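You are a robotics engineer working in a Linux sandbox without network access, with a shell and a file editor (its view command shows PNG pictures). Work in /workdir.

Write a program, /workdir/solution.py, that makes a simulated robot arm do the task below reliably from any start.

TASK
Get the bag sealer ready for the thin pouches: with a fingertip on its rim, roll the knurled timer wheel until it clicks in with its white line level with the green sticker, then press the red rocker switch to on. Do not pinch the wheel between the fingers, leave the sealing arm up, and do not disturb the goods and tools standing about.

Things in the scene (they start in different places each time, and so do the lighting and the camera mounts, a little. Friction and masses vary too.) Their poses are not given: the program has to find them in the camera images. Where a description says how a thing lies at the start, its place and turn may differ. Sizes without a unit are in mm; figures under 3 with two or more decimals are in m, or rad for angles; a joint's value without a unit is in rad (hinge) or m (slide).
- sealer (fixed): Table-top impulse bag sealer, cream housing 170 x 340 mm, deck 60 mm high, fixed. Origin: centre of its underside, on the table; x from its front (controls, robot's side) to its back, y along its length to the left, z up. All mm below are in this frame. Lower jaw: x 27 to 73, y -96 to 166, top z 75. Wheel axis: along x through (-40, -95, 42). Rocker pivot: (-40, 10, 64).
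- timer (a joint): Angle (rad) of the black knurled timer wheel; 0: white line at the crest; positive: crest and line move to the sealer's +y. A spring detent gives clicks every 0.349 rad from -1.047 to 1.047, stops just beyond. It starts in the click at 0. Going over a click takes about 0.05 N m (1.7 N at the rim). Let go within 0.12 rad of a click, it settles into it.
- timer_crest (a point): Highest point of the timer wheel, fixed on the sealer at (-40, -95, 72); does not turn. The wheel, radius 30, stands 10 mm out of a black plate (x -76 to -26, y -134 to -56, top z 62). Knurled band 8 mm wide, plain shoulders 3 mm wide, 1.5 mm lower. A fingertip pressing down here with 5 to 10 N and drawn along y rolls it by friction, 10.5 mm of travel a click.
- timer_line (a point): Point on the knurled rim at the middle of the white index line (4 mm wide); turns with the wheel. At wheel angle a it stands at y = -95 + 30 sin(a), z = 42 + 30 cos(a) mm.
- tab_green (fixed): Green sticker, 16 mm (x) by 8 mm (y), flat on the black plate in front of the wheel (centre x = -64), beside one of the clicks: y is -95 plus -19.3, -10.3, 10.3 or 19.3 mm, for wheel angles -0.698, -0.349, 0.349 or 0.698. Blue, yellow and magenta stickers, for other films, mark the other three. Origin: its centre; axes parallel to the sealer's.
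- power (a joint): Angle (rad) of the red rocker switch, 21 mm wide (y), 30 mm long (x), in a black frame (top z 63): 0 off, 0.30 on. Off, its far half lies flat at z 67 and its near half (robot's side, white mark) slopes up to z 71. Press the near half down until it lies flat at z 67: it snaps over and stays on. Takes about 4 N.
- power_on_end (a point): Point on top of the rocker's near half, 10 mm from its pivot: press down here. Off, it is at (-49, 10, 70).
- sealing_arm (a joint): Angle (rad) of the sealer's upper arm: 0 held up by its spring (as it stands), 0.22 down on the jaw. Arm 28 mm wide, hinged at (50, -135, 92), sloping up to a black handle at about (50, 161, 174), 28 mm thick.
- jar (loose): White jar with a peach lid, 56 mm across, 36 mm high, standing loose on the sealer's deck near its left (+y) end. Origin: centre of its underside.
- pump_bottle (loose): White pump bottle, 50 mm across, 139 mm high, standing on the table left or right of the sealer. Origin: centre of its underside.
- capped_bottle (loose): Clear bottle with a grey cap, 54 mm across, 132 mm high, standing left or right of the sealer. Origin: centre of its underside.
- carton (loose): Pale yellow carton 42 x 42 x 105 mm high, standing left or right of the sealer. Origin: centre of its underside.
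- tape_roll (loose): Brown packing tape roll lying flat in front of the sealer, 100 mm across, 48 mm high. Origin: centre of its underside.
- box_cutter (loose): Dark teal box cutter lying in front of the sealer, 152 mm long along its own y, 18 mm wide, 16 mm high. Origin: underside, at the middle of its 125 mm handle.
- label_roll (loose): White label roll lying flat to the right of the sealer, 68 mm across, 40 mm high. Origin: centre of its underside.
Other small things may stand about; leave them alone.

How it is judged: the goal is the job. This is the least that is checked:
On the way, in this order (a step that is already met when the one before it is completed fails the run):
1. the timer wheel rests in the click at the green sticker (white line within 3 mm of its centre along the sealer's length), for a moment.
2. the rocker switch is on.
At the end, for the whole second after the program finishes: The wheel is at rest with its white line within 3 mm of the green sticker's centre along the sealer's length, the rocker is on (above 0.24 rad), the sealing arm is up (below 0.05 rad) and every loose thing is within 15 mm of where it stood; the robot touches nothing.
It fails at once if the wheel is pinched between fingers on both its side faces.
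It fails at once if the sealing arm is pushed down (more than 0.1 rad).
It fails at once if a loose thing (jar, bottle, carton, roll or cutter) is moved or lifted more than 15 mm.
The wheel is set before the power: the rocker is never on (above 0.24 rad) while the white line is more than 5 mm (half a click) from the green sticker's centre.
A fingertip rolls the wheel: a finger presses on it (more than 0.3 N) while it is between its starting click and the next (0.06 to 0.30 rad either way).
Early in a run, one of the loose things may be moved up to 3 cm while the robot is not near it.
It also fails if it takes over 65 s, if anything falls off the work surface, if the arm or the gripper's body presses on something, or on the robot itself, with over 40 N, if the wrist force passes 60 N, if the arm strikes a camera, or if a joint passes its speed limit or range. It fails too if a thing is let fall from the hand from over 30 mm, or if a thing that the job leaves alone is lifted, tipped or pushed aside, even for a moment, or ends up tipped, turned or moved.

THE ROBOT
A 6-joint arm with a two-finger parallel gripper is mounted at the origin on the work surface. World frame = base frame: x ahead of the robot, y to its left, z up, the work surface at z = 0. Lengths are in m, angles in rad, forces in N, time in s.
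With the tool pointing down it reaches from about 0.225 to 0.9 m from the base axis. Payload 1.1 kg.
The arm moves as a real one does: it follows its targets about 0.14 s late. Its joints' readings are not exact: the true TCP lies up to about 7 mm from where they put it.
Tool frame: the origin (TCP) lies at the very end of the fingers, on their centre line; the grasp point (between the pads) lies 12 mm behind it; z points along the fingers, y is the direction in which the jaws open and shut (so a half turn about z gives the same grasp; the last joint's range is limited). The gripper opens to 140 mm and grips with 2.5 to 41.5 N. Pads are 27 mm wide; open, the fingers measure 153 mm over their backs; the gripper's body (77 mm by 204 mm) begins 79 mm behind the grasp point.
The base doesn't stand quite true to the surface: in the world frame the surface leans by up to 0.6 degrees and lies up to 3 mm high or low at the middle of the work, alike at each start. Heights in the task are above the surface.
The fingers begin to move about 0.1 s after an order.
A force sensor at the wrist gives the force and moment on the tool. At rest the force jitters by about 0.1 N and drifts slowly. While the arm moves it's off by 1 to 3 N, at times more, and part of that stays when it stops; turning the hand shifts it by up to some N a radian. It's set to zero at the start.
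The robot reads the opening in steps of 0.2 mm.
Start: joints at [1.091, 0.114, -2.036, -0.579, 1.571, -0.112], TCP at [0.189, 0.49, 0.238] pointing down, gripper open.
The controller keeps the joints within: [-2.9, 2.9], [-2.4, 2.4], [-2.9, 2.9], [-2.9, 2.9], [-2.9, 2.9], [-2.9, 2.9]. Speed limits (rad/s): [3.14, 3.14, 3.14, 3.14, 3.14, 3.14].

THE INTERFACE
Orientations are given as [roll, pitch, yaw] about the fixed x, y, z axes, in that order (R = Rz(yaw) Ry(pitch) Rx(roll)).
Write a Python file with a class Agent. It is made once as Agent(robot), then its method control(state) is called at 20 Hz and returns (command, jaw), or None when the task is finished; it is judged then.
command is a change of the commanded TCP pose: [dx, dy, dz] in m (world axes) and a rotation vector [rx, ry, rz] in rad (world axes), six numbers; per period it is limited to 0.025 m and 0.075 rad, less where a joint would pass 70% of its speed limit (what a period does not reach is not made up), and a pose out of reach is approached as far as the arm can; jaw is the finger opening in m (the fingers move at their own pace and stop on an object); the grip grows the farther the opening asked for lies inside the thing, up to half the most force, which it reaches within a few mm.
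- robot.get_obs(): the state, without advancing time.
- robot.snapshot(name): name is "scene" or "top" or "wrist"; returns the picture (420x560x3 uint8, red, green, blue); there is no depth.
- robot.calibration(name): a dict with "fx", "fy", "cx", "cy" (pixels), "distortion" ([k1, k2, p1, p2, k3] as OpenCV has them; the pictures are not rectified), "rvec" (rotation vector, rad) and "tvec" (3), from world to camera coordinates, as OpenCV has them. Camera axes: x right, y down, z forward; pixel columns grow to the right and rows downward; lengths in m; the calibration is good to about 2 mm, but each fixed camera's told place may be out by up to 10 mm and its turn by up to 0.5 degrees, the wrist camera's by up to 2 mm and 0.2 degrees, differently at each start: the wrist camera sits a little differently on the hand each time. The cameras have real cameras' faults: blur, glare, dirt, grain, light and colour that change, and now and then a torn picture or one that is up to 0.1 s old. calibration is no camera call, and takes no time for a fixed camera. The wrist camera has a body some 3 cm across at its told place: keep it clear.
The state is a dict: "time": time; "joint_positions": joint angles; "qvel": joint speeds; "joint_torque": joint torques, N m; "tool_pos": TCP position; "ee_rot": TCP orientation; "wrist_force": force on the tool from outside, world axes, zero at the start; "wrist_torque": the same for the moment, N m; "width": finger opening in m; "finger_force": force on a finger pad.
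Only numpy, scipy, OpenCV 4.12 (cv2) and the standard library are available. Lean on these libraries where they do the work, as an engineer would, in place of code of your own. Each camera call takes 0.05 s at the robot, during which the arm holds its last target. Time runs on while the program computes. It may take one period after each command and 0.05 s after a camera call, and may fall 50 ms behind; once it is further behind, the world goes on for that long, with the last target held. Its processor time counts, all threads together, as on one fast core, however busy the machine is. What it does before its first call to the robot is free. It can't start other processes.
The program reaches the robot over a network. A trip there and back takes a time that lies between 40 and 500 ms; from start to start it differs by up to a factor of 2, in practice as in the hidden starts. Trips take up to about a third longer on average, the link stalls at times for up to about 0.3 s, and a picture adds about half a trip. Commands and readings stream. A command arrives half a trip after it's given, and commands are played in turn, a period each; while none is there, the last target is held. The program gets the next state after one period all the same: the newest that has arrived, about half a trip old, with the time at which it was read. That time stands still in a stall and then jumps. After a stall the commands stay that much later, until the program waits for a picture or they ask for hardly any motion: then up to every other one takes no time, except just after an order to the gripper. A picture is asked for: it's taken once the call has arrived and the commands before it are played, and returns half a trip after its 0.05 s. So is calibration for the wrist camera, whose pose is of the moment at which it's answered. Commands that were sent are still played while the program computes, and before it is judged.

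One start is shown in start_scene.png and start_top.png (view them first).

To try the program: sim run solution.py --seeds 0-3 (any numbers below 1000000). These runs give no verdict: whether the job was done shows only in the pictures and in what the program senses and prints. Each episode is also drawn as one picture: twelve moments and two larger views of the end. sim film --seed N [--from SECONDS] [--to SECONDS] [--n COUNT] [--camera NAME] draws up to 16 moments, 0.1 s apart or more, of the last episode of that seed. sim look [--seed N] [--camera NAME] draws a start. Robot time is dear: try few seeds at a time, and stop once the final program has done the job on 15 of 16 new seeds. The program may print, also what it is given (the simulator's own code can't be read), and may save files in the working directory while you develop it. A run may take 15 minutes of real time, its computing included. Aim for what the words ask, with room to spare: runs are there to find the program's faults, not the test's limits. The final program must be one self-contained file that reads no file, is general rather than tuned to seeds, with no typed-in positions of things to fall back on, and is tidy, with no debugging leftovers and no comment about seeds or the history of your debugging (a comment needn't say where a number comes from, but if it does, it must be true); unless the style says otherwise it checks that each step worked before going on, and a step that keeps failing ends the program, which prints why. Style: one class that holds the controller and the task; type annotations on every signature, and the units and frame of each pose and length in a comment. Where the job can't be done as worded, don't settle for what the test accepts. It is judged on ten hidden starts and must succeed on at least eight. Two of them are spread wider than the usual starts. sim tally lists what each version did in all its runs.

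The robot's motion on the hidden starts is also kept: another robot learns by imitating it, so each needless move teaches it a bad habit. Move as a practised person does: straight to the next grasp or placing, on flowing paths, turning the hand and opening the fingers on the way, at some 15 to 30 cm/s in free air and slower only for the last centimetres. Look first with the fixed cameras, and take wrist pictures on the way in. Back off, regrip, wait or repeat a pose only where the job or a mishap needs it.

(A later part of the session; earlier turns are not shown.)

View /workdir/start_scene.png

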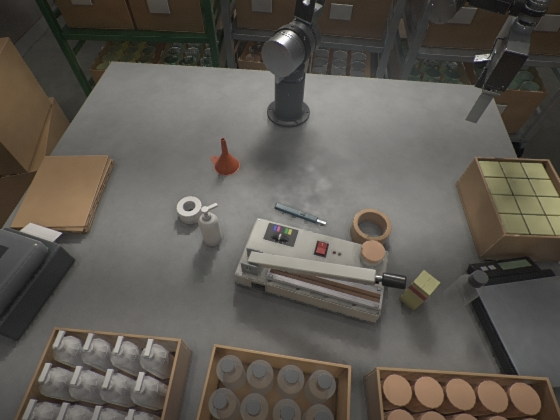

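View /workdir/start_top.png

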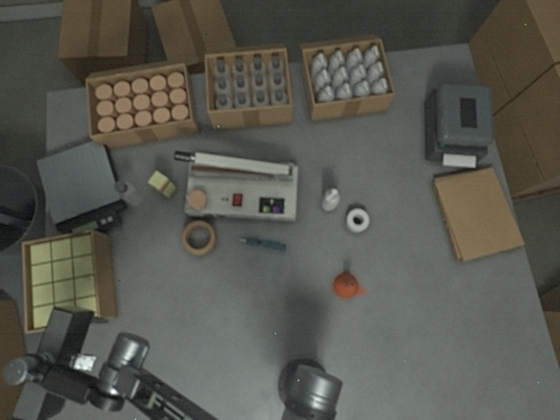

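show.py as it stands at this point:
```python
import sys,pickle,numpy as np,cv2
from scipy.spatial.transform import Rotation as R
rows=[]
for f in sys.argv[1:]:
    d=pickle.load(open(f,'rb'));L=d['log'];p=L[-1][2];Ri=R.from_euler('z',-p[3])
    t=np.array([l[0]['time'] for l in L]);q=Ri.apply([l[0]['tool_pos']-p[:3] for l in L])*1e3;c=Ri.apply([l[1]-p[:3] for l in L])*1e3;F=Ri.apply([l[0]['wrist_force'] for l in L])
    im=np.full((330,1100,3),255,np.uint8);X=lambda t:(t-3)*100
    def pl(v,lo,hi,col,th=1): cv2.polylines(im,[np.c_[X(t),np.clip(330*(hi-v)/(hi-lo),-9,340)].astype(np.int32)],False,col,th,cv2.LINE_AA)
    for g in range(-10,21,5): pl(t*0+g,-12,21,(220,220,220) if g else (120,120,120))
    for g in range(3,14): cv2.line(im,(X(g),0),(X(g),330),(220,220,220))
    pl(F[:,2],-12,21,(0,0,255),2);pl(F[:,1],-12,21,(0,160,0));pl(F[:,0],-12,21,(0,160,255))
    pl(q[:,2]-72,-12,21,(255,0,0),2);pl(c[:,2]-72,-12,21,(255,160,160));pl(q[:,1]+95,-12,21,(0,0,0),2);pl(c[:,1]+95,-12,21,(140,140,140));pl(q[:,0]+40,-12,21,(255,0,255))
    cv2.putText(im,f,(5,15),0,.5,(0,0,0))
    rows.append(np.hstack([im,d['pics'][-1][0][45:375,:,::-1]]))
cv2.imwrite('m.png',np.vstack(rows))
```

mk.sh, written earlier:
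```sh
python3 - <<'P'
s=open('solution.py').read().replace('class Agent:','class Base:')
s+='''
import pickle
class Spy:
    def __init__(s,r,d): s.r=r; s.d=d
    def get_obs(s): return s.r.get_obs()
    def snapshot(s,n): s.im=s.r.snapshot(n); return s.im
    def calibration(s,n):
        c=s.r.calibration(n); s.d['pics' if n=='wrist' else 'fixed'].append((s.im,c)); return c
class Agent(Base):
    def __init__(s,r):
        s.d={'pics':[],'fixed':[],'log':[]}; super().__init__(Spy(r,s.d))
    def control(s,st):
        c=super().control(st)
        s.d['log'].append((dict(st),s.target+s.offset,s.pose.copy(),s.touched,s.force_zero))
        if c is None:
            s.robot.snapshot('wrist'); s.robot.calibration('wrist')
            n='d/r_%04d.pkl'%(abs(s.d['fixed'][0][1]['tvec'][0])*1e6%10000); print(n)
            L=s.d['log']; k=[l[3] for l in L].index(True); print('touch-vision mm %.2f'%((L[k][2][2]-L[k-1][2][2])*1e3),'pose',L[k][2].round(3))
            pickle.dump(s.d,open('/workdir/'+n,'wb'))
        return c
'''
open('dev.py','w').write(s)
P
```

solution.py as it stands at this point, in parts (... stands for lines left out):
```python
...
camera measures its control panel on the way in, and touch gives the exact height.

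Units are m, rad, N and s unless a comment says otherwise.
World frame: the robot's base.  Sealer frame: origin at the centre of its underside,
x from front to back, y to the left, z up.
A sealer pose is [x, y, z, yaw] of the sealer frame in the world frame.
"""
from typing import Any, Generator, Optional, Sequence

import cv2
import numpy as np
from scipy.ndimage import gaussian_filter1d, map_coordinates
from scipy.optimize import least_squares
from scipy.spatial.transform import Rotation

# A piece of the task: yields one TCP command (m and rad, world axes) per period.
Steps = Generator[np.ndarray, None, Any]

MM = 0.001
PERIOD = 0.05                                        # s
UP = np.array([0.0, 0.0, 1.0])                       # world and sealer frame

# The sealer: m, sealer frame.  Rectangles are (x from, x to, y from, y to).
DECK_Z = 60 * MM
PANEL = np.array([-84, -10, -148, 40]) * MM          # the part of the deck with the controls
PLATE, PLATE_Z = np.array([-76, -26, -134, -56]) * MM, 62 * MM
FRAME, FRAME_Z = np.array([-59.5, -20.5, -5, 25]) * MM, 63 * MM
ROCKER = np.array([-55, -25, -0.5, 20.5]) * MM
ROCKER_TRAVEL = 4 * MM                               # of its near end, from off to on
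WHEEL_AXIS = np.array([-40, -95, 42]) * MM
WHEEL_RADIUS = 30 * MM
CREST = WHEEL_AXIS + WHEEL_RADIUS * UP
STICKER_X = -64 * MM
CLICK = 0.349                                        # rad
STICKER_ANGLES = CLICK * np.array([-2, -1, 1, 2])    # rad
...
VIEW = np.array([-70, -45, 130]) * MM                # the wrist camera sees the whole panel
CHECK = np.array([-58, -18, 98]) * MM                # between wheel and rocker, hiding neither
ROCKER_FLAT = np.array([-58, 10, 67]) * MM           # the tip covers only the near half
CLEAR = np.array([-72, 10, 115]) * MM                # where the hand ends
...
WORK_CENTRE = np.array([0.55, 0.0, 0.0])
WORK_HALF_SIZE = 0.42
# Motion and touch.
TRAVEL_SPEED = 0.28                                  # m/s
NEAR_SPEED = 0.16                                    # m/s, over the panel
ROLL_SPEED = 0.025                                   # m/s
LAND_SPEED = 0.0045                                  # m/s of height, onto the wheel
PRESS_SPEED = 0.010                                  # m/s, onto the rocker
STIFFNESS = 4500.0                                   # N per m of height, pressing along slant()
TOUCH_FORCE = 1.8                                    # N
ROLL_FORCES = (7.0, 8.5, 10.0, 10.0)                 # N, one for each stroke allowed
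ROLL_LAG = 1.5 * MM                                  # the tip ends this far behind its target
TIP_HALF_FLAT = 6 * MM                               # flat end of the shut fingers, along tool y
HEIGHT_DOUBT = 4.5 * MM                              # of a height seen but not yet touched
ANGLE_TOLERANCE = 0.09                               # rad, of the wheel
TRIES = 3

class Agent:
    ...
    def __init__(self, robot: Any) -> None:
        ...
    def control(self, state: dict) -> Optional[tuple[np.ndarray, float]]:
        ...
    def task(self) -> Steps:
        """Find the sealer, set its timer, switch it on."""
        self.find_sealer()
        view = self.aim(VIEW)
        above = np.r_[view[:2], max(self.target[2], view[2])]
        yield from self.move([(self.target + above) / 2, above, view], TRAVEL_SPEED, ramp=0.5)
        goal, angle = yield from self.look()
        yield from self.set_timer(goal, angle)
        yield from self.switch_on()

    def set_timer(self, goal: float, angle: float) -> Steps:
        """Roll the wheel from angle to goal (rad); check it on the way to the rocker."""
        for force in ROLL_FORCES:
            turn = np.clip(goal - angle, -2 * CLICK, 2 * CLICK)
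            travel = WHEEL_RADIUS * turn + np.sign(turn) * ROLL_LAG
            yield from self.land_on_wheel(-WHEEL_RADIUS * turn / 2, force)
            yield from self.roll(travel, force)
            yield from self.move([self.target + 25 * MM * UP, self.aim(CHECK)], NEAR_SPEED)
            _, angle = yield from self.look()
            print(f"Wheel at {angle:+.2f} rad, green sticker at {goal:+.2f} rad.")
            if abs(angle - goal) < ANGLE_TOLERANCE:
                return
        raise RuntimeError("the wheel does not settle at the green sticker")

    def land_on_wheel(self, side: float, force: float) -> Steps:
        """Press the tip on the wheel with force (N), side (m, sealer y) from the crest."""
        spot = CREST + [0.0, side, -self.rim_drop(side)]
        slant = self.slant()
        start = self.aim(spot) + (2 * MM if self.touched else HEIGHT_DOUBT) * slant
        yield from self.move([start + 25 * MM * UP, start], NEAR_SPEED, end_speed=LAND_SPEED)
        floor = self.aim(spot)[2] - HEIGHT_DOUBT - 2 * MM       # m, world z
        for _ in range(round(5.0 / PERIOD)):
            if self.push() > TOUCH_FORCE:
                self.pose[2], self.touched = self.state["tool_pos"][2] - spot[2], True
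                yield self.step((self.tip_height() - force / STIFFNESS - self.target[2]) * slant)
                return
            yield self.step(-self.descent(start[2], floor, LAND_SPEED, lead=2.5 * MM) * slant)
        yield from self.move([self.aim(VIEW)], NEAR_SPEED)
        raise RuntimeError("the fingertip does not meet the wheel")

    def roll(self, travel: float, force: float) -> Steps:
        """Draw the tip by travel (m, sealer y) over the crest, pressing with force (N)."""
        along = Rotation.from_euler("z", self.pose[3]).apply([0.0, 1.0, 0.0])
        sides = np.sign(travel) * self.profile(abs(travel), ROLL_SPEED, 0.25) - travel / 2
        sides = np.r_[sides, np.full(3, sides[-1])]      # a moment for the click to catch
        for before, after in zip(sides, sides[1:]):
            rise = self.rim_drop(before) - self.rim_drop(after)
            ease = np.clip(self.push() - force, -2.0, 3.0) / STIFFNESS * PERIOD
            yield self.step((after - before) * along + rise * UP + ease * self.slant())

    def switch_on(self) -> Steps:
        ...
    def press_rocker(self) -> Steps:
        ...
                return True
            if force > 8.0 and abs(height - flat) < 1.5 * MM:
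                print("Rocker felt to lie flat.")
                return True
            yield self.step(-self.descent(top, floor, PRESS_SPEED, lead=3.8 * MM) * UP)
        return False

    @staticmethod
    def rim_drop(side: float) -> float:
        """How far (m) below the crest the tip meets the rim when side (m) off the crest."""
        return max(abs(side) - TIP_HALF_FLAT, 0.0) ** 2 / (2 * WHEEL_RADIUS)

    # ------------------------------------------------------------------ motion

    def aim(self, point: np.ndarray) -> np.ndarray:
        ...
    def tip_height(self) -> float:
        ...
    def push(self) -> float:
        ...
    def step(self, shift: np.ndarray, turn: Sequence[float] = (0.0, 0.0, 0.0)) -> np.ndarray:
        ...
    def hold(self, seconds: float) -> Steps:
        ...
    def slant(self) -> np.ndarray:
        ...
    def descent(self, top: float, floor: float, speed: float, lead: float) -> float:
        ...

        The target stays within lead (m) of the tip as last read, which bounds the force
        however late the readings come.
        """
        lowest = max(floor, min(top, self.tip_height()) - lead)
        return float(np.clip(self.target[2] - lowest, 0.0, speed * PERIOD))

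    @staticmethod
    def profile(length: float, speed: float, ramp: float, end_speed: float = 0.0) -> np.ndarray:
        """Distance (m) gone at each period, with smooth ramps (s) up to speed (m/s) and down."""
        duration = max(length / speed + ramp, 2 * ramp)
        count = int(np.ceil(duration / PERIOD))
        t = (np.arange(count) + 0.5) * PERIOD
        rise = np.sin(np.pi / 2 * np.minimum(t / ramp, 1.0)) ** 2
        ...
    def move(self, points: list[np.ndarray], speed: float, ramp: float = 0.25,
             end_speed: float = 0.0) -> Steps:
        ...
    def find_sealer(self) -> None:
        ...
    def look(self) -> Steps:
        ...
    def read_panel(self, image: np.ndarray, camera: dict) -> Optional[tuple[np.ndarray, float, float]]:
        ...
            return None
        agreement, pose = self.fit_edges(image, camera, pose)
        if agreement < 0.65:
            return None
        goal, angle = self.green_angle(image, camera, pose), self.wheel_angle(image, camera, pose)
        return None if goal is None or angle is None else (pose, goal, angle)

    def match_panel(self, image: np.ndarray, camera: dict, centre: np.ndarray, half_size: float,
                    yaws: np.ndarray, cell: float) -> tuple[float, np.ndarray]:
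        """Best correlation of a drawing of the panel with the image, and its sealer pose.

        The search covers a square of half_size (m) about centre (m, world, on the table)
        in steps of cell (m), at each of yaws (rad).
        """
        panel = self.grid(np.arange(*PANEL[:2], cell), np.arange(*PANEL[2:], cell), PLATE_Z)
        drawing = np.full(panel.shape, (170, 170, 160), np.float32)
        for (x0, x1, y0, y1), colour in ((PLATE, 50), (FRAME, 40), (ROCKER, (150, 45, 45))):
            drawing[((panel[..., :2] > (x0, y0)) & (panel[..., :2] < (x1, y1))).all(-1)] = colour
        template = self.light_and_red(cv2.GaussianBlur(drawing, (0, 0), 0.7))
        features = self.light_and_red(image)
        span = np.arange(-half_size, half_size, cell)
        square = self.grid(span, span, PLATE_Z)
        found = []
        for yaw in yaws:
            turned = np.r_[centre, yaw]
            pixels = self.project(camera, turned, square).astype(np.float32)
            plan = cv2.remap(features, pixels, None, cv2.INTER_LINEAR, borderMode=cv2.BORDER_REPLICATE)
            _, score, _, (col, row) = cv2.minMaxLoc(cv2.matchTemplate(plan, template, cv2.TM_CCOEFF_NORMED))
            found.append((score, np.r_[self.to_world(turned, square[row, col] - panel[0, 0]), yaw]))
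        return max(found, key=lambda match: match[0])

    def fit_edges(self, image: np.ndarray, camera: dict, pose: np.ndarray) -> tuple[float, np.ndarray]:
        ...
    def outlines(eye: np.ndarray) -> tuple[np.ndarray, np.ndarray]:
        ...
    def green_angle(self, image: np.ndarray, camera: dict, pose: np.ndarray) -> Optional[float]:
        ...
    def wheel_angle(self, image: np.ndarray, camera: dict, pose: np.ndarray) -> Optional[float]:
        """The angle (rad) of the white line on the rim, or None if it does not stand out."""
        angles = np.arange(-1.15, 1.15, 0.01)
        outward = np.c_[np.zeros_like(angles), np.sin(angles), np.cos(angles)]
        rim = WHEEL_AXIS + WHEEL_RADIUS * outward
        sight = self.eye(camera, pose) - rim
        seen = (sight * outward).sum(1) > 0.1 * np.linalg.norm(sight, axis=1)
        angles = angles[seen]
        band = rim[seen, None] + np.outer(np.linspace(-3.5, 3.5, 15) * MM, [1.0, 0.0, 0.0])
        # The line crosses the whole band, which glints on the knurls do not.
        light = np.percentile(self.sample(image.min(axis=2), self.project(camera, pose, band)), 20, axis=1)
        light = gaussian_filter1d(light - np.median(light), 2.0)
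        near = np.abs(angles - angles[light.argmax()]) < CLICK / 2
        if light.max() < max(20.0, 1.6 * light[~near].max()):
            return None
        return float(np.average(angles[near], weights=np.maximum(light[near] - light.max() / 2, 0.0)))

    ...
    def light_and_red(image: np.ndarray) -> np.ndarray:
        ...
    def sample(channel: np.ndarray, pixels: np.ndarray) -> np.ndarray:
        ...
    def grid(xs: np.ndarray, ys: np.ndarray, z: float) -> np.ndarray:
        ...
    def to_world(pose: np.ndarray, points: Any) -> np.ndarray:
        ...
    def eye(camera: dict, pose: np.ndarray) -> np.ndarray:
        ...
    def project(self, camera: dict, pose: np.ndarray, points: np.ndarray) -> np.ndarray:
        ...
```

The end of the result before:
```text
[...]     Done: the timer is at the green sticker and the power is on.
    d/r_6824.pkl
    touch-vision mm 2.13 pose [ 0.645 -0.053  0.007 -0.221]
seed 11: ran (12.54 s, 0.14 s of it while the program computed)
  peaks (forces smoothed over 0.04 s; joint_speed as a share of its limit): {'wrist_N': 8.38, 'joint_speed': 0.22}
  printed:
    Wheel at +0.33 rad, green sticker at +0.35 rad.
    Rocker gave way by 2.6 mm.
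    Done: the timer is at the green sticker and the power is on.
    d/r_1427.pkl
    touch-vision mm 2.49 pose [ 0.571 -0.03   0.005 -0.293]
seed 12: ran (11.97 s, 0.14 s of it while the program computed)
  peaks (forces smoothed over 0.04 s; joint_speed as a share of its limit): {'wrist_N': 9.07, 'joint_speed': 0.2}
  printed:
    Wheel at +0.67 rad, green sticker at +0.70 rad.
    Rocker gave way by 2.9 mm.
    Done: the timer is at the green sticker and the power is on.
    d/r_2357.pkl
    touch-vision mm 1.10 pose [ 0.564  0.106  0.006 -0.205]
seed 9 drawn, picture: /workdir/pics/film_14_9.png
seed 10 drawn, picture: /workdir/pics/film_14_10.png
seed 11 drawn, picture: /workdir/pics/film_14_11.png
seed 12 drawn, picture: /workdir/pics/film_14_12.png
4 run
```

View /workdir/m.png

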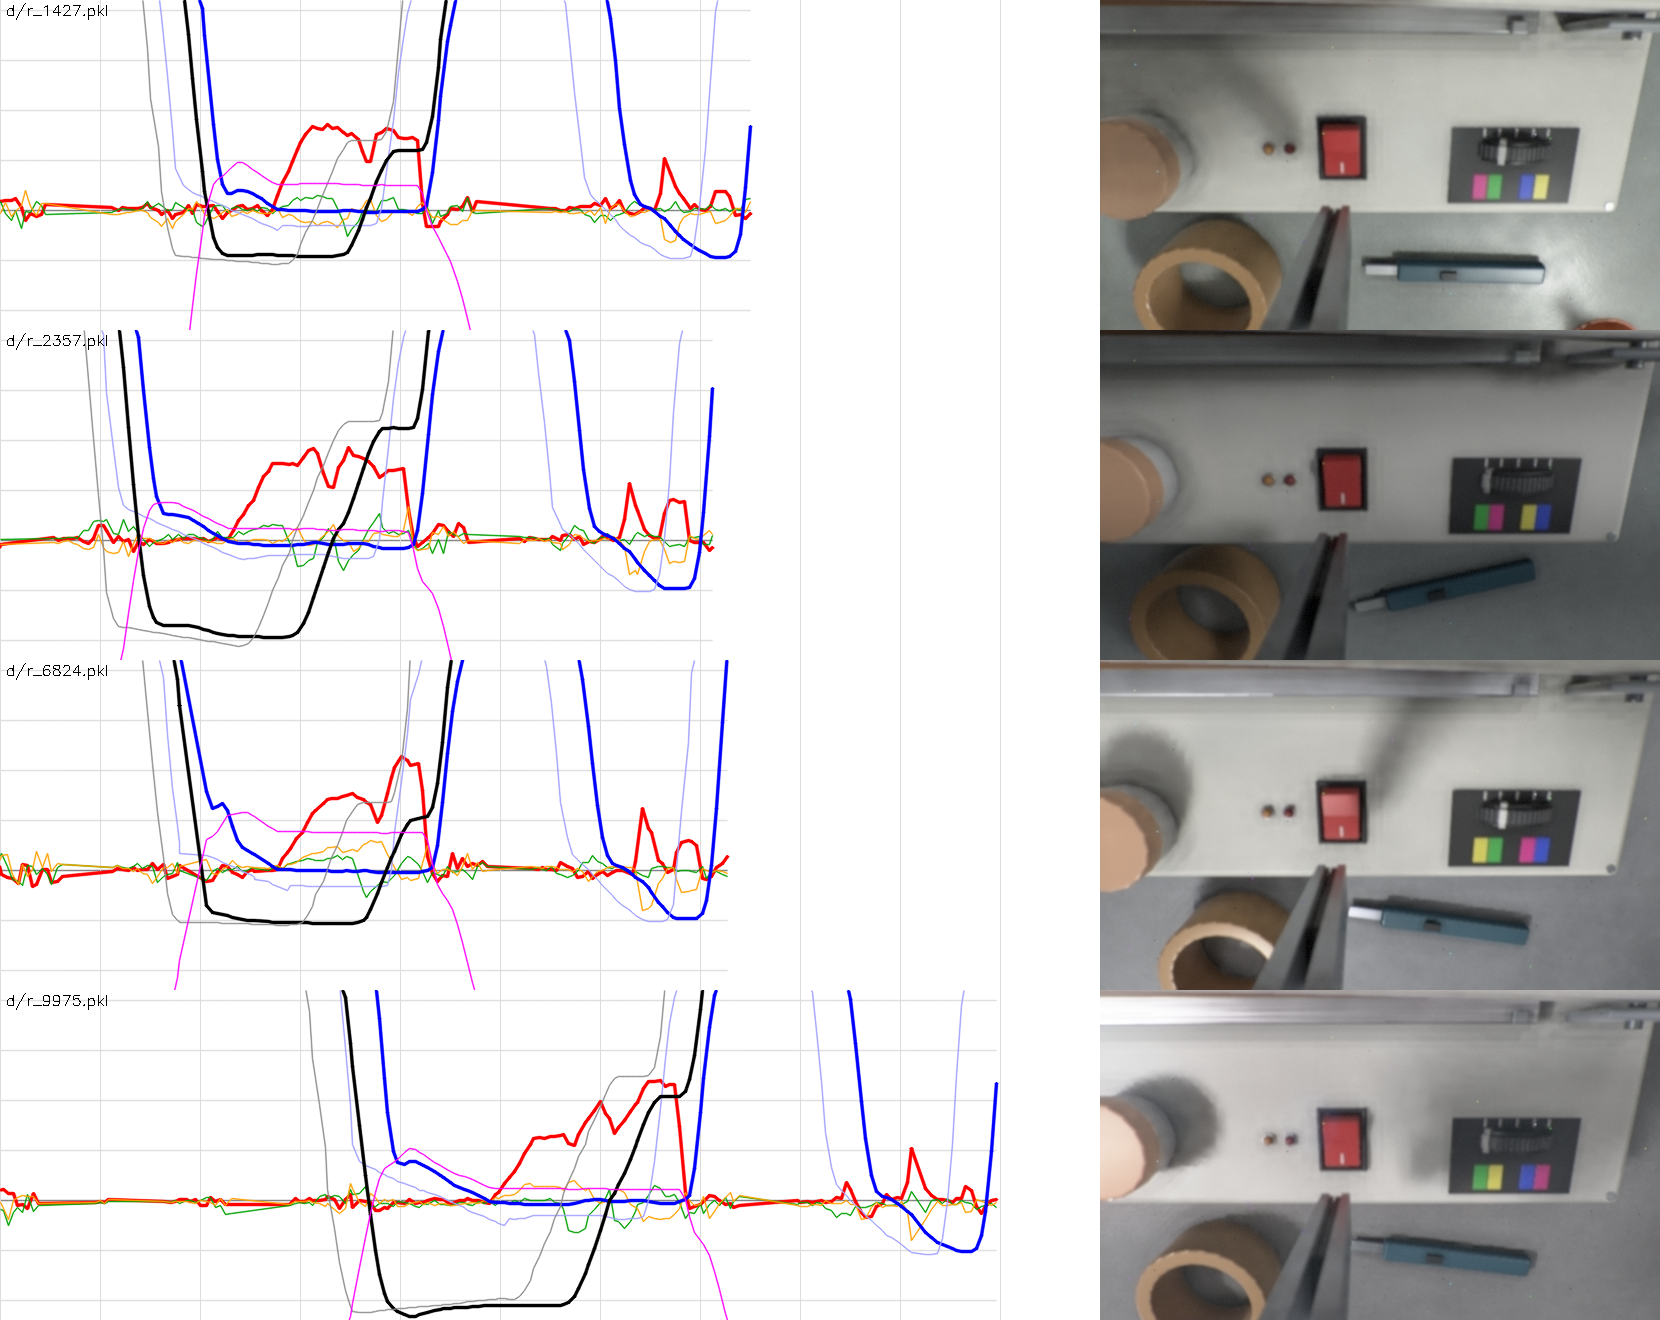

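```bash
cd /workdir; cat > off2.py <<'E'
import pickle,glob,time,sys,numpy as np,cv2
from solution import *
np.set_printoptions(precision=2,suppress=True,linewidth=160)
A=Agent.__new__(Agent)
Y=np.radians(np.arange(-60,61,5));T=[]
for f in sorted(glob.glob('d/r_*'))+sorted(glob.glob('d/old/r_*')):
    d=pickle.load(open(f,'rb'))
    s,A.pose=A.match_panel(*d['fixed'][-1],WORK_CENTRE,WORK_HALF_SIZE,Y,.004);print(f,len(d['fixed']),'%.2f'%s,(A.pose-d['log'][-1][2])*1e3)
    for im,c in d['pics']:
        centre = A.to_world(A.pose, [PANEL[:2].mean(), PANEL[2:].mean(), 0.0])
        sc,p=A.match_panel(im,c,centre,.135,A.pose[3]+np.radians(np.arange(-6,7,2)),.002)
        ag,p=A.fit_edges(im,c,p); w=A.wheel_angle(im,c,p)
        print('  %.2f %.2f'%(sc,ag),A.to_world(p,CREST)*1e3,'%.2f'%np.degrees(p[3]),A.green_angle(im,c,p),w and round(w,2),len(T))
        g=A.grid(np.arange(-.018,-.082,-.0004),np.arange(-.05,-.14,-.0004),.062)
        o=cv2.remap(im,A.project(c,p,g).astype(np.float32),None,cv2.INTER_CUBIC)[...,::-1].copy();cv2.putText(o,str(len(T)),(2,15),0,.5,(0,0,255));T.append(o)
T+=[T[0]*0]*(-len(T)%7)
cv2.imwrite('m.png',np.vstack([np.hstack(T[i:i+7]) for i in range(0,len(T),7)]))
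E
python3 off2.py
```

View /workdir/m.png

```text
d/r_1427.pkl 1 0.88 [-10.74   6.6   -5.43  29.28]
  0.85 0.99 [ 505.45 -109.71   74.93] -16.77 0.349 -0.01 0
  0.80 1.00 [ 505.43 -109.59   75.81] -16.68 0.349 0.33 1
  0.86 0.93 [ 501.16 -108.34   78.53] -16.78 0.349 0.33 2
d/r_2357.pkl 1 0.89 [-1.95  9.51 -5.5  29.23]
  0.86 0.98 [505.71  21.22  76.4 ] -11.72 0.698 -0.02 3
  0.81 0.98 [505.81  21.18  77.27] -11.67 0.698 0.67 4
  0.84 0.98 [501.56  21.58  79.81] -11.62 0.698 0.66 5
d/r_6824.pkl 1 0.89 [ -0.86  -1.18  -6.74 -41.89]
  0.86 0.92 [ 585.23 -137.13   76.61] -12.65 0.349 -0.01 6
  0.80 0.93 [ 584.32 -136.77   75.95] -12.60 0.349 0.34 7
  0.78 1.00 [ 579.03 -135.7    82.18] -12.45 0.349 0.34 8
d/r_9975.pkl 1 0.90 [ 7.83  8.09 -5.52 21.77]
  0.83 0.95 [527.34 -73.57  75.77] 8.78 0.698 None 9
  0.83 0.96 [527.45 -73.54  76.63] 8.84 0.698 None 10
  0.84 0.97 [527.5  -73.5   76.81] 8.92 0.698 0.0 11
  0.81 0.97 [527.3  -73.77  76.84] 8.75 0.698 0.69 12
  0.85 1.00 [522.99 -74.68  79.38] 8.83 0.698 0.69 13
d/old/r_0927.pkl 1 0.84 [-1.82  1.73 -5.55  1.27]
  0.80 0.92 [527.14 -52.93  76.77] -10.12 -0.698 -0.01 14
  0.78 0.99 [526.39 -53.05  76.63] -10.08 -0.698 -0.74 15
  0.82 0.93 [524.29 -52.44  75.69] -9.93 -0.698 -0.73 16
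d/old/r_1418.pkl 1 0.87 [ -4.91   1.85  -6.11 -28.6 ]
  0.84 0.93 [553.13 -78.72  75.36] -8.27 0.698 None 17
  0.84 0.94 [552.82 -78.5   76.05] -8.14 0.698 -0.0 18
  0.79 0.93 [552.25 -78.67  75.22] -8.32 0.698 0.69 19
  0.84 0.97 [551.13 -78.42  74.36] -8.08 0.698 0.69 20
d/old/r_6440.pkl 1 0.91 [-0.46 -2.36 -6.61 14.02]
  0.87 0.99 [577.68 -85.2   77.57] 9.05 0.349 -0.01 21
  0.80 0.99 [576.67 -84.84  77.56] 9.19 0.349 0.34 22
  0.87 0.98 [576.28 -85.01  77.59] 9.10 0.349 0.34 23
d/old/r_8438.pkl 1 0.89 [-1.71  0.92 -5.83 -2.88]
  0.84 0.92 [ 529.99 -126.69   78.08] -4.88 -0.349 -0.01 24
  0.80 0.97 [ 528.95 -126.52   76.84] -4.83 -0.349 -0.37 25
  0.77 0.99 [ 527.73 -127.15   76.77] -4.82 -0.349 -0.37 26
```

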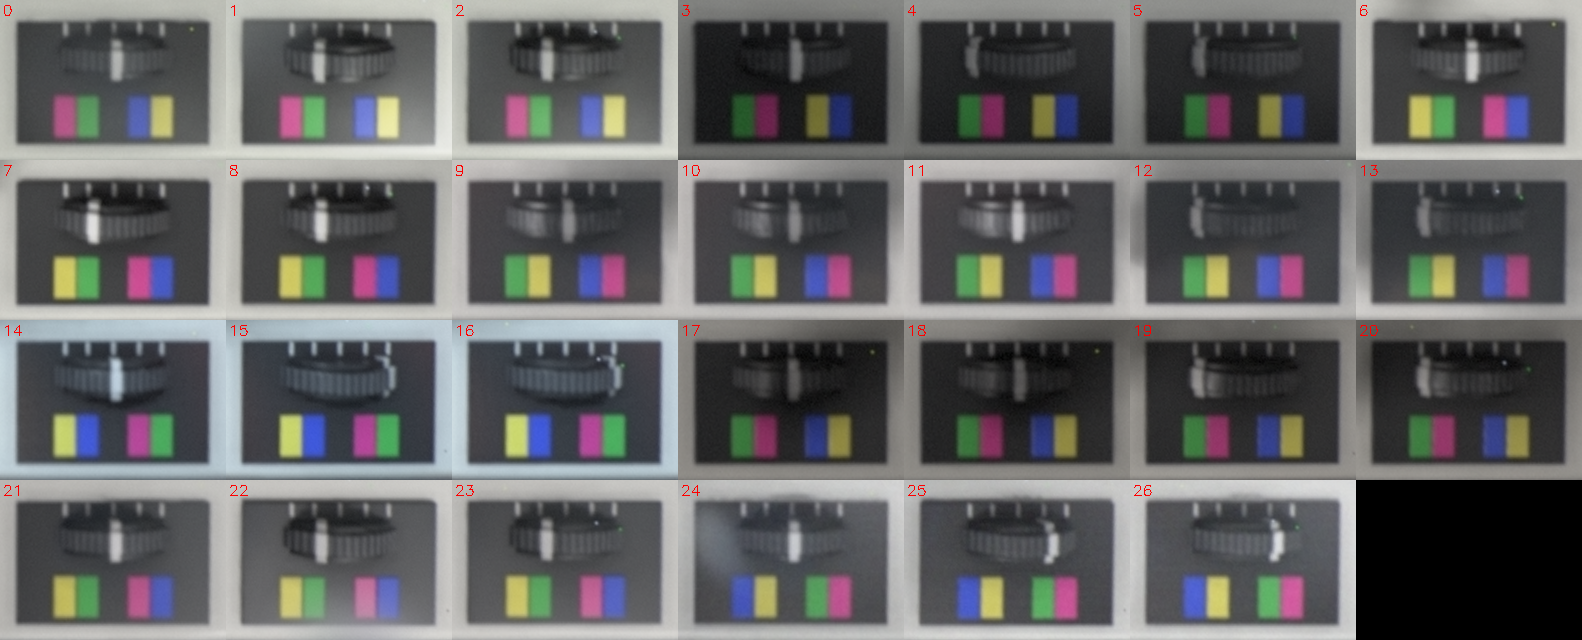

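```bash
cd /workdir; python3 - <<'E'
s=open('solution.py').read()
def rep(a,b):
    global s
    assert s.count(a)==1,a
    s=s.replace(a,b)
rep("from typing import Any, Generator","from typing import Any, Callable, Generator")
rep('''Steps = Generator[np.ndarray, None, Any]
''','''Steps = Generator[np.ndarray, None, Any]
# Reads an angle (rad), or None, from a picture, its calibration and the sealer pose.
Reader = Callable[[np.ndarray, dict, np.ndarray], Optional[float]]
''')
rep('''        goal, angle = yield from self.look()
        yield from self.set_timer(goal, angle)
''','''        goal = yield from self.look(self.green_angle, "the green sticker")
        yield from self.set_timer(goal)
''')
rep('''goal: float, angle: float) -> Steps:
        """Roll the wheel from angle to goal (rad); check it on the way to the rocker."""
''','''goal: float) -> Steps:
        """Roll the wheel from its starting click to goal (rad); check it on the way to the rocker."""
        angle = 0.0
''')
rep("_, angle = yield from self.look()",'angle = yield from self.look(self.wheel_angle, "the white line")')
rep('''                return
            yield from self.look()
''','''                return
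            yield from self.look(self.wheel_angle, "the white line")
''')
a=s.index("    def look(");b=s.index("    def match_panel")
s=s[:a]+'''    def look(self, read: Reader, what: str) -> Steps:
        """Refine the sealer's pose with the wrist camera; return the angle (rad) that read finds."""
        for attempt in range(2 * TRIES):
            if attempt in (2, 4):        # glare or dirt: try another line of sight
                other = self.aim(VIEW + np.array([-5, -10 * attempt, 10 * attempt]) * MM)
                yield from self.move([other], NEAR_SPEED)
            yield from self.hold(0.2)    # the arm lags, and the picture may be a little old
            image, camera = self.robot.snapshot("wrist"), self.robot.calibration("wrist")
            self.state = self.robot.get_obs()
            pose = self.panel_pose(image, camera)
            angle = None if pose is None else read(image, camera, pose)
            if angle is not None:
                self.pose = np.r_[pose[:2], self.pose[2] if self.touched else pose[2], pose[3]]
                self.offset = self.state["tool_pos"] - self.target
                self.force_zero = self.state["wrist_force"][2]
                return angle
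        raise RuntimeError(f"the wrist camera does not show {what}")

    def panel_pose(self, image: np.ndarray, camera: dict) -> Optional[np.ndarray]:
        """The sealer pose in a wrist picture, or None if in doubt."""
        centre = self.to_world(self.pose, [PANEL[:2].mean(), PANEL[2:].mean(), 0.0])
        yaws = self.pose[3] + np.radians(np.arange(-8, 9, 2))
        score, pose = self.match_panel(image, camera, centre, 0.135, yaws, 2 * MM)
        if score < 0.5:
            return None
        agreement, pose = self.fit_edges(image, camera, pose)
        return pose if agreement > 0.65 else None

'''+s[b:]
a=s.index("        # The line crosses the whole");b=s.index("    @staticmethod\n    def light_and_red")
s=s[:a]+'''        grey = image.min(axis=2)
        left, middle, right = (self.sample(grey, self.project(camera, pose, band + [0.0, y, 0.0]))
                               for y in (4 * MM, 0.0, -4 * MM))
        # Unlike a sheen the line is narrow, and unlike a glint it crosses the whole band.
        ridge = gaussian_filter1d(np.percentile(middle - np.maximum(left, right), 30, axis=1), 3.0)
        near = np.abs(angles - angles[ridge.argmax()]) < 0.7 * CLICK
        if ridge.max() < max(10.0, 2.0 * ridge[~near].max()):
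            return None
        weights = np.maximum(ridge[near] - ridge.max() / 2, 0.0)
        return float(np.average(angles[near], weights=weights))

'''+s[b:]
rep("(7.0, 8.5, 10.0, 10.0)","(6.5, 8.5, 10.0, 10.0)")
rep("ease = np.clip(self.push() - force, -2.0, 3.0) / STIFFNESS * PERIOD","ease = FORCE_GAIN * np.clip(self.push() - force, -1.5, 4.0) / STIFFNESS * PERIOD")
rep("TOUCH_FORCE = 1.8 ","FORCE_GAIN = 1.5                                     # 1/s, of the force loop while rolling\nTOUCH_FORCE = 1.8 ")
open('solution.py','w').write(s)
open('soldbg.py','w').write(s.replace("        if ridge.max() <","        print('ridge %.0f %.0f'%(ridge.max(),ridge[~near].max()),end='')\n        if ridge.max() <"))
E
sed -i 's/from solution/from soldbg/' off2.py; python3 off2.py
```

```text
d/r_1427.pkl 1 0.88 [-10.74   6.6   -5.43  29.28]
ridge 71 0  0.85 0.99 [ 505.45 -109.71   74.93] -16.77 0.349 -0.01 0
ridge 81 5  0.80 1.00 [ 505.43 -109.59   75.81] -16.68 0.349 0.33 1
ridge 75 2  0.86 0.93 [ 501.16 -108.34   78.53] -16.78 0.349 0.33 2
d/r_2357.pkl 1 0.89 [-1.95  9.51 -5.5  29.23]
ridge 59 0  0.86 0.98 [505.71  21.22  76.4 ] -11.72 0.698 -0.02 3
ridge 52 2  0.81 0.98 [505.81  21.18  77.27] -11.67 0.698 0.67 4
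ridge 47 1  0.84 0.98 [501.56  21.58  79.81] -11.62 0.698 0.66 5
d/r_6824.pkl 1 0.89 [ -0.86  -1.18  -6.74 -41.89]
ridge 94 -1  0.86 0.92 [ 585.23 -137.13   76.61] -12.65 0.349 -0.01 6
ridge 101 0  0.80 0.93 [ 584.32 -136.77   75.95] -12.60 0.349 0.34 7
ridge 94 2  0.78 1.00 [ 579.03 -135.7    82.18] -12.45 0.349 0.34 8
d/r_9975.pkl 1 0.90 [ 7.83  8.09 -5.52 21.77]
ridge 57 17  0.83 0.95 [527.34 -73.57  75.77] 8.78 0.698 -0.0 9
ridge 55 16  0.83 0.96 [527.45 -73.54  76.63] 8.84 0.698 -0.0 10
ridge 83 24  0.84 0.97 [527.5  -73.5   76.81] 8.92 0.698 0.0 11
ridge 56 -0  0.81 0.97 [527.3  -73.77  76.84] 8.75 0.698 0.69 12
ridge 46 2  0.85 1.00 [522.99 -74.68  79.38] 8.83 0.698 0.69 13
d/old/r_0927.pkl 1 0.84 [-1.82  1.73 -5.55  1.27]
ridge 90 1  0.80 0.92 [527.14 -52.93  76.77] -10.12 -0.698 -0.01 14
ridge 62 2  0.78 0.99 [526.39 -53.05  76.63] -10.08 -0.698 -0.74 15
ridge 68 0  0.82 0.93 [524.29 -52.44  75.69] -9.93 -0.698 -0.73 16
d/old/r_1418.pkl 1 0.87 [ -4.91   1.85  -6.11 -28.6 ]
ridge 40 9  0.84 0.93 [553.13 -78.72  75.36] -8.27 0.698 -0.01 17
ridge 41 8  0.84 0.94 [552.82 -78.5   76.05] -8.14 0.698 -0.0 18
ridge 47 0  0.79 0.93 [552.25 -78.67  75.22] -8.32 0.698 0.7 19
ridge 51 1  0.84 0.97 [551.13 -78.42  74.36] -8.08 0.698 0.69 20
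d/old/r_6440.pkl 1 0.91 [-0.46 -2.36 -6.61 14.02]
ridge 87 0  0.87 0.99 [577.68 -85.2   77.57] 9.05 0.349 -0.01 21
ridge 81 1  0.80 0.99 [576.67 -84.84  77.56] 9.19 0.349 0.34 22
ridge 79 1  0.87 0.98 [576.28 -85.01  77.59] 9.10 0.349 0.34 23
d/old/r_8438.pkl 1 0.89 [-1.71  0.92 -5.83 -2.88]
ridge 87 -2  0.84 0.92 [ 529.99 -126.69   78.08] -4.88 -0.349 -0.01 24
ridge 101 -1  0.80 0.97 [ 528.95 -126.52   76.84] -4.83 -0.349 -0.37 25
ridge 108 -0  0.77 0.99 [ 527.73 -127.15   76.77] -4.82 -0.349 -0.37 26
```

```bash
cd /workdir; sh mk.sh; mv d/r_* d/old; cp dev.py fault.py; cat >> fault.py <<'E'
Dev=Agent
class Agent(Dev):
    n=0; m=0
    def roll(s,travel,force):
        s.n+=1
        if s.n==1: travel*= 1.45 if abs(travel)>0.015 else 0.3
        yield from super().roll(travel,force)
    def press_rocker(s):
        s.m+=1
        r=yield from super().press_rocker()
        return r and s.m>1
E
sim run fault.py --seeds 6-7; sed -i 's/(t-3)\*100/(t-3)*50/; s/range(3,14)/range(3,25)/' show.py; python3 show.py d/r_*
```

View /workdir/m.png

```text
seed 6: ran (20.24 s, 0.25 s of it while the program computed)
  peaks (forces smoothed over 0.04 s; joint_speed as a share of its limit): {'wrist_N': 17.81, 'joint_speed': 0.22}
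  printed:
    Wheel at -0.01 rad, green sticker at -0.35 rad.
    Wheel at -0.37 rad, green sticker at -0.35 rad.
    Rocker gave way by 2.8 mm.
    Rocker felt to lie flat.
    Done: the timer is at the green sticker and the power is on.
    d/r_8438.pkl
    touch-vision mm -0.29 pose [ 0.578 -0.035  0.006 -0.085]
seed 7: ran (17.0 s, 0.19 s of it while the program computed)
  peaks (forces smoothed over 0.04 s; joint_speed as a share of its limit): {'wrist_N': 9.72, 'joint_speed': 0.21}
  printed:
    Stopped: the wrist camera does not show the white line.
    d/r_0927.pkl
    touch-vision mm 0.77 pose [ 0.583  0.034  0.006 -0.177]
seed 6 drawn, picture: /workdir/pics/film_16_6.png
seed 7 drawn, picture: /workdir/pics/film_16_7.png
2 run
```

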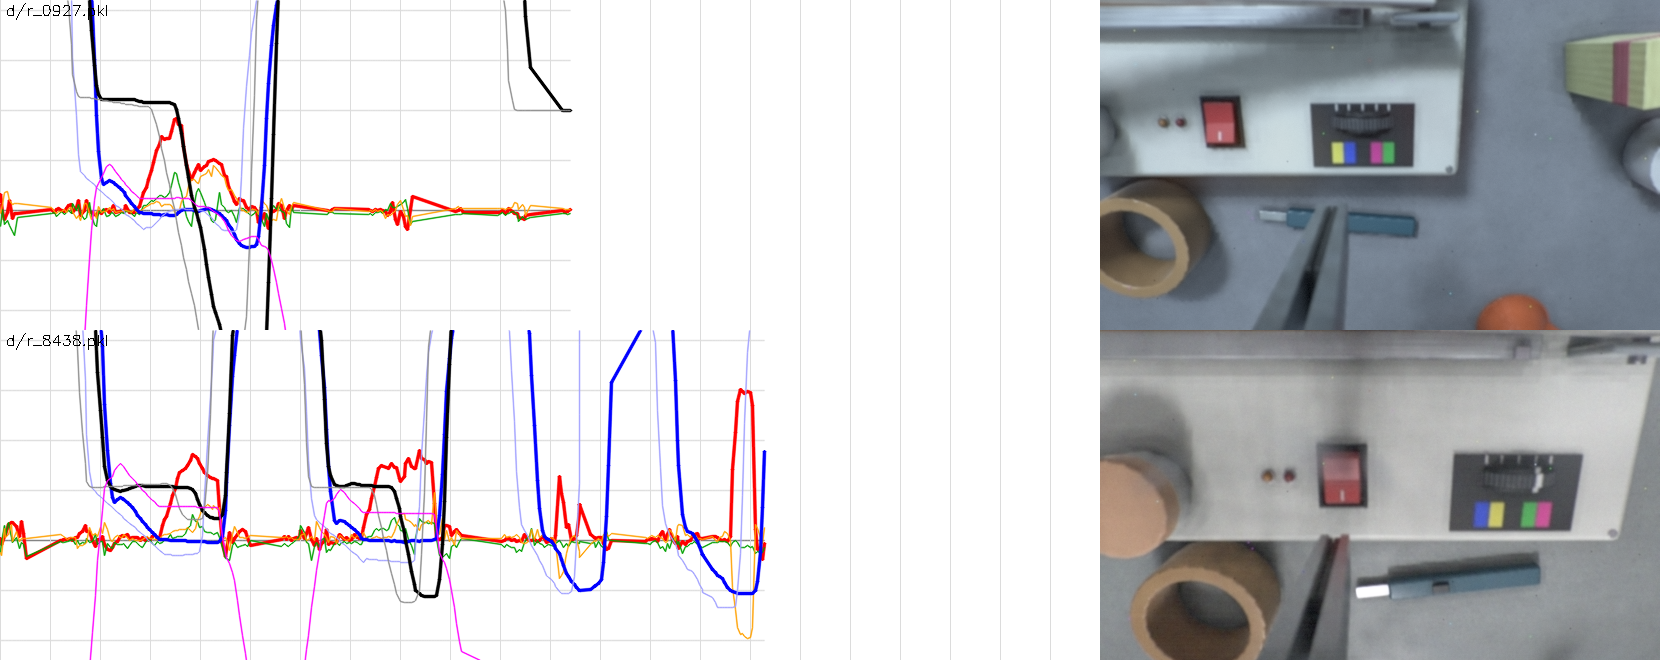

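```bash
cd /workdir; python3 - <<'E'
s=open('solution.py').read()
def rep(a,b):
    global s
    assert s.count(a)==1,a
    s=s.replace(a,b)
rep('''        goal = yield from self.look(self.green_angle, "the green sticker")
''','''        goal = yield from self.look(self.green_angle)
        if goal is None:
            raise RuntimeError("no sticker looks green")
''')
rep('''            angle = yield from self.look(self.wheel_angle, "the white line")
''','''            angle = yield from self.look(self.wheel_angle)
            if angle is None:            # at the outermost clicks the plate hides the line
                print("White line out of sight: rolling back.")
                angle = np.sign(goal) * 3 * CLICK
                continue
''')
rep('self.look(self.wheel_angle, "the white line")','self.look(self.wheel_angle)')
rep('''read: Reader, what: str) -> Steps:
        """Refine the sealer's pose with the wrist camera; return the angle (rad) that read finds."""
        for attempt in range(2 * TRIES):
            if attempt in (2, 4):        # glare or dirt: try another line of sight
                other = self.aim(VIEW + np.array([-5, -10 * attempt, 10 * attempt]) * MM)
                yield from self.move([other], NEAR_SPEED)
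''','''read: Reader) -> Steps:
        """Refine the sealer's pose with the wrist camera; return what read finds (rad or None)."""
        panel_seen = False
        for attempt in range(4):
            if attempt == 2:             # glare or dirt: try another line of sight
                yield from self.move([self.aim(SPARE_VIEW)], NEAR_SPEED)
''')
a=s.index("            angle = None if pose is None");b=s.index("    def panel_pose")
s=s[:a]+'''            if pose is None:
                continue
            panel_seen = True
            self.pose = np.r_[pose[:2], self.pose[2] if self.touched else pose[2], pose[3]]
            self.offset = self.state["tool_pos"] - self.target
            self.force_zero = self.state["wrist_force"][2]
            angle = read(image, camera, pose)
            if angle is not None:
                return angle
        if not panel_seen:
            raise RuntimeError("the wrist camera does not show the control panel")
        return None

'''+s[b:]
rep("CHECK = ","SPARE_VIEW = np.array([-80, -70, 155]) * MM\nCHECK = ")
rep("np.arange(-1.15, 1.15, 0.01)","np.arange(-0.9, 0.9, 0.01)")
rep("yield from self.move([self.aim(VIEW)], NEAR_SPEED)","yield from self.move([self.target + 25 * MM * UP, self.aim(VIEW)], NEAR_SPEED)")
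open('solution.py','w').write(s)
E
sh mk.sh; mv d/r_* d/old; (cat dev.py; sed -n '/^Dev=Agent/,$p' fault.py | head -7) > f2.py; sim run f2.py --seeds 7; mv d/r_0927.pkl d/r_f.pkl; sim run dev.py --seeds 7; sim run dev.py --seeds 13-14;  python3 show.py d/r_*
```

View /workdir/m.png

```text
seed 7: ran (21.56 s, 0.24 s of it while the program computed)
  peaks (forces smoothed over 0.04 s; joint_speed as a share of its limit): {'wrist_N': 9.72, 'joint_speed': 0.21}
  printed:
    White line out of sight: rolling back.
    Wheel at -0.73 rad, green sticker at -0.70 rad.
    Rocker gave way by 2.8 mm.
    Done: the timer is at the green sticker and the power is on.
    d/r_0927.pkl
    touch-vision mm 0.77 pose [ 0.583  0.034  0.006 -0.177]
seed 7 drawn, picture: /workdir/pics/film_17_7.png
1 run
seed 7: ran (13.42 s, 0.19 s of it while the program computed)
  peaks (forces smoothed over 0.04 s; joint_speed as a share of its limit): {'wrist_N': 14.11, 'joint_speed': 0.21}
  printed:
    Wheel at -0.73 rad, green sticker at -0.70 rad.
    Rocker gave way by 3.0 mm.
    Done: the timer is at the green sticker and the power is on.
    d/r_0927.pkl
    touch-vision mm 0.77 pose [ 0.583  0.034  0.006 -0.177]
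seed 7 drawn, picture: /workdir/pics/film_18_7.png
1 run
seed 13: ran (12.72 s, 0.13 s of it while the program computed)
  peaks (forces smoothed over 0.04 s; joint_speed as a share of its limit): {'wrist_N': 10.56, 'joint_speed': 0.2}
  printed:
    Wheel at -0.36 rad, green sticker at -0.35 rad.
    Rocker gave way by 2.6 mm.
    Done: the timer is at the green sticker and the power is on.
    d/r_9401.pkl
    touch-vision mm 1.94 pose [ 0.655  0.004  0.007 -0.156]
seed 14: ran (12.23 s, 0.25 s of it while the program computed)
  peaks (forces smoothed over 0.04 s; joint_speed as a share of its limit): {'wrist_N': 9.87, 'joint_speed': 0.19}
  printed:
    Wheel at +0.33 rad, green sticker at +0.35 rad.
    Rocker gave way by 2.7 mm.
    Done: the timer is at the green sticker and the power is on.
    d/r_3560.pkl
    touch-vision mm 1.78 pose [0.635 0.107 0.007 0.204]
seed 13 drawn, picture: /workdir/pics/film_20_13.png
seed 14 drawn, picture: /workdir/pics/film_20_14.png
2 run
```

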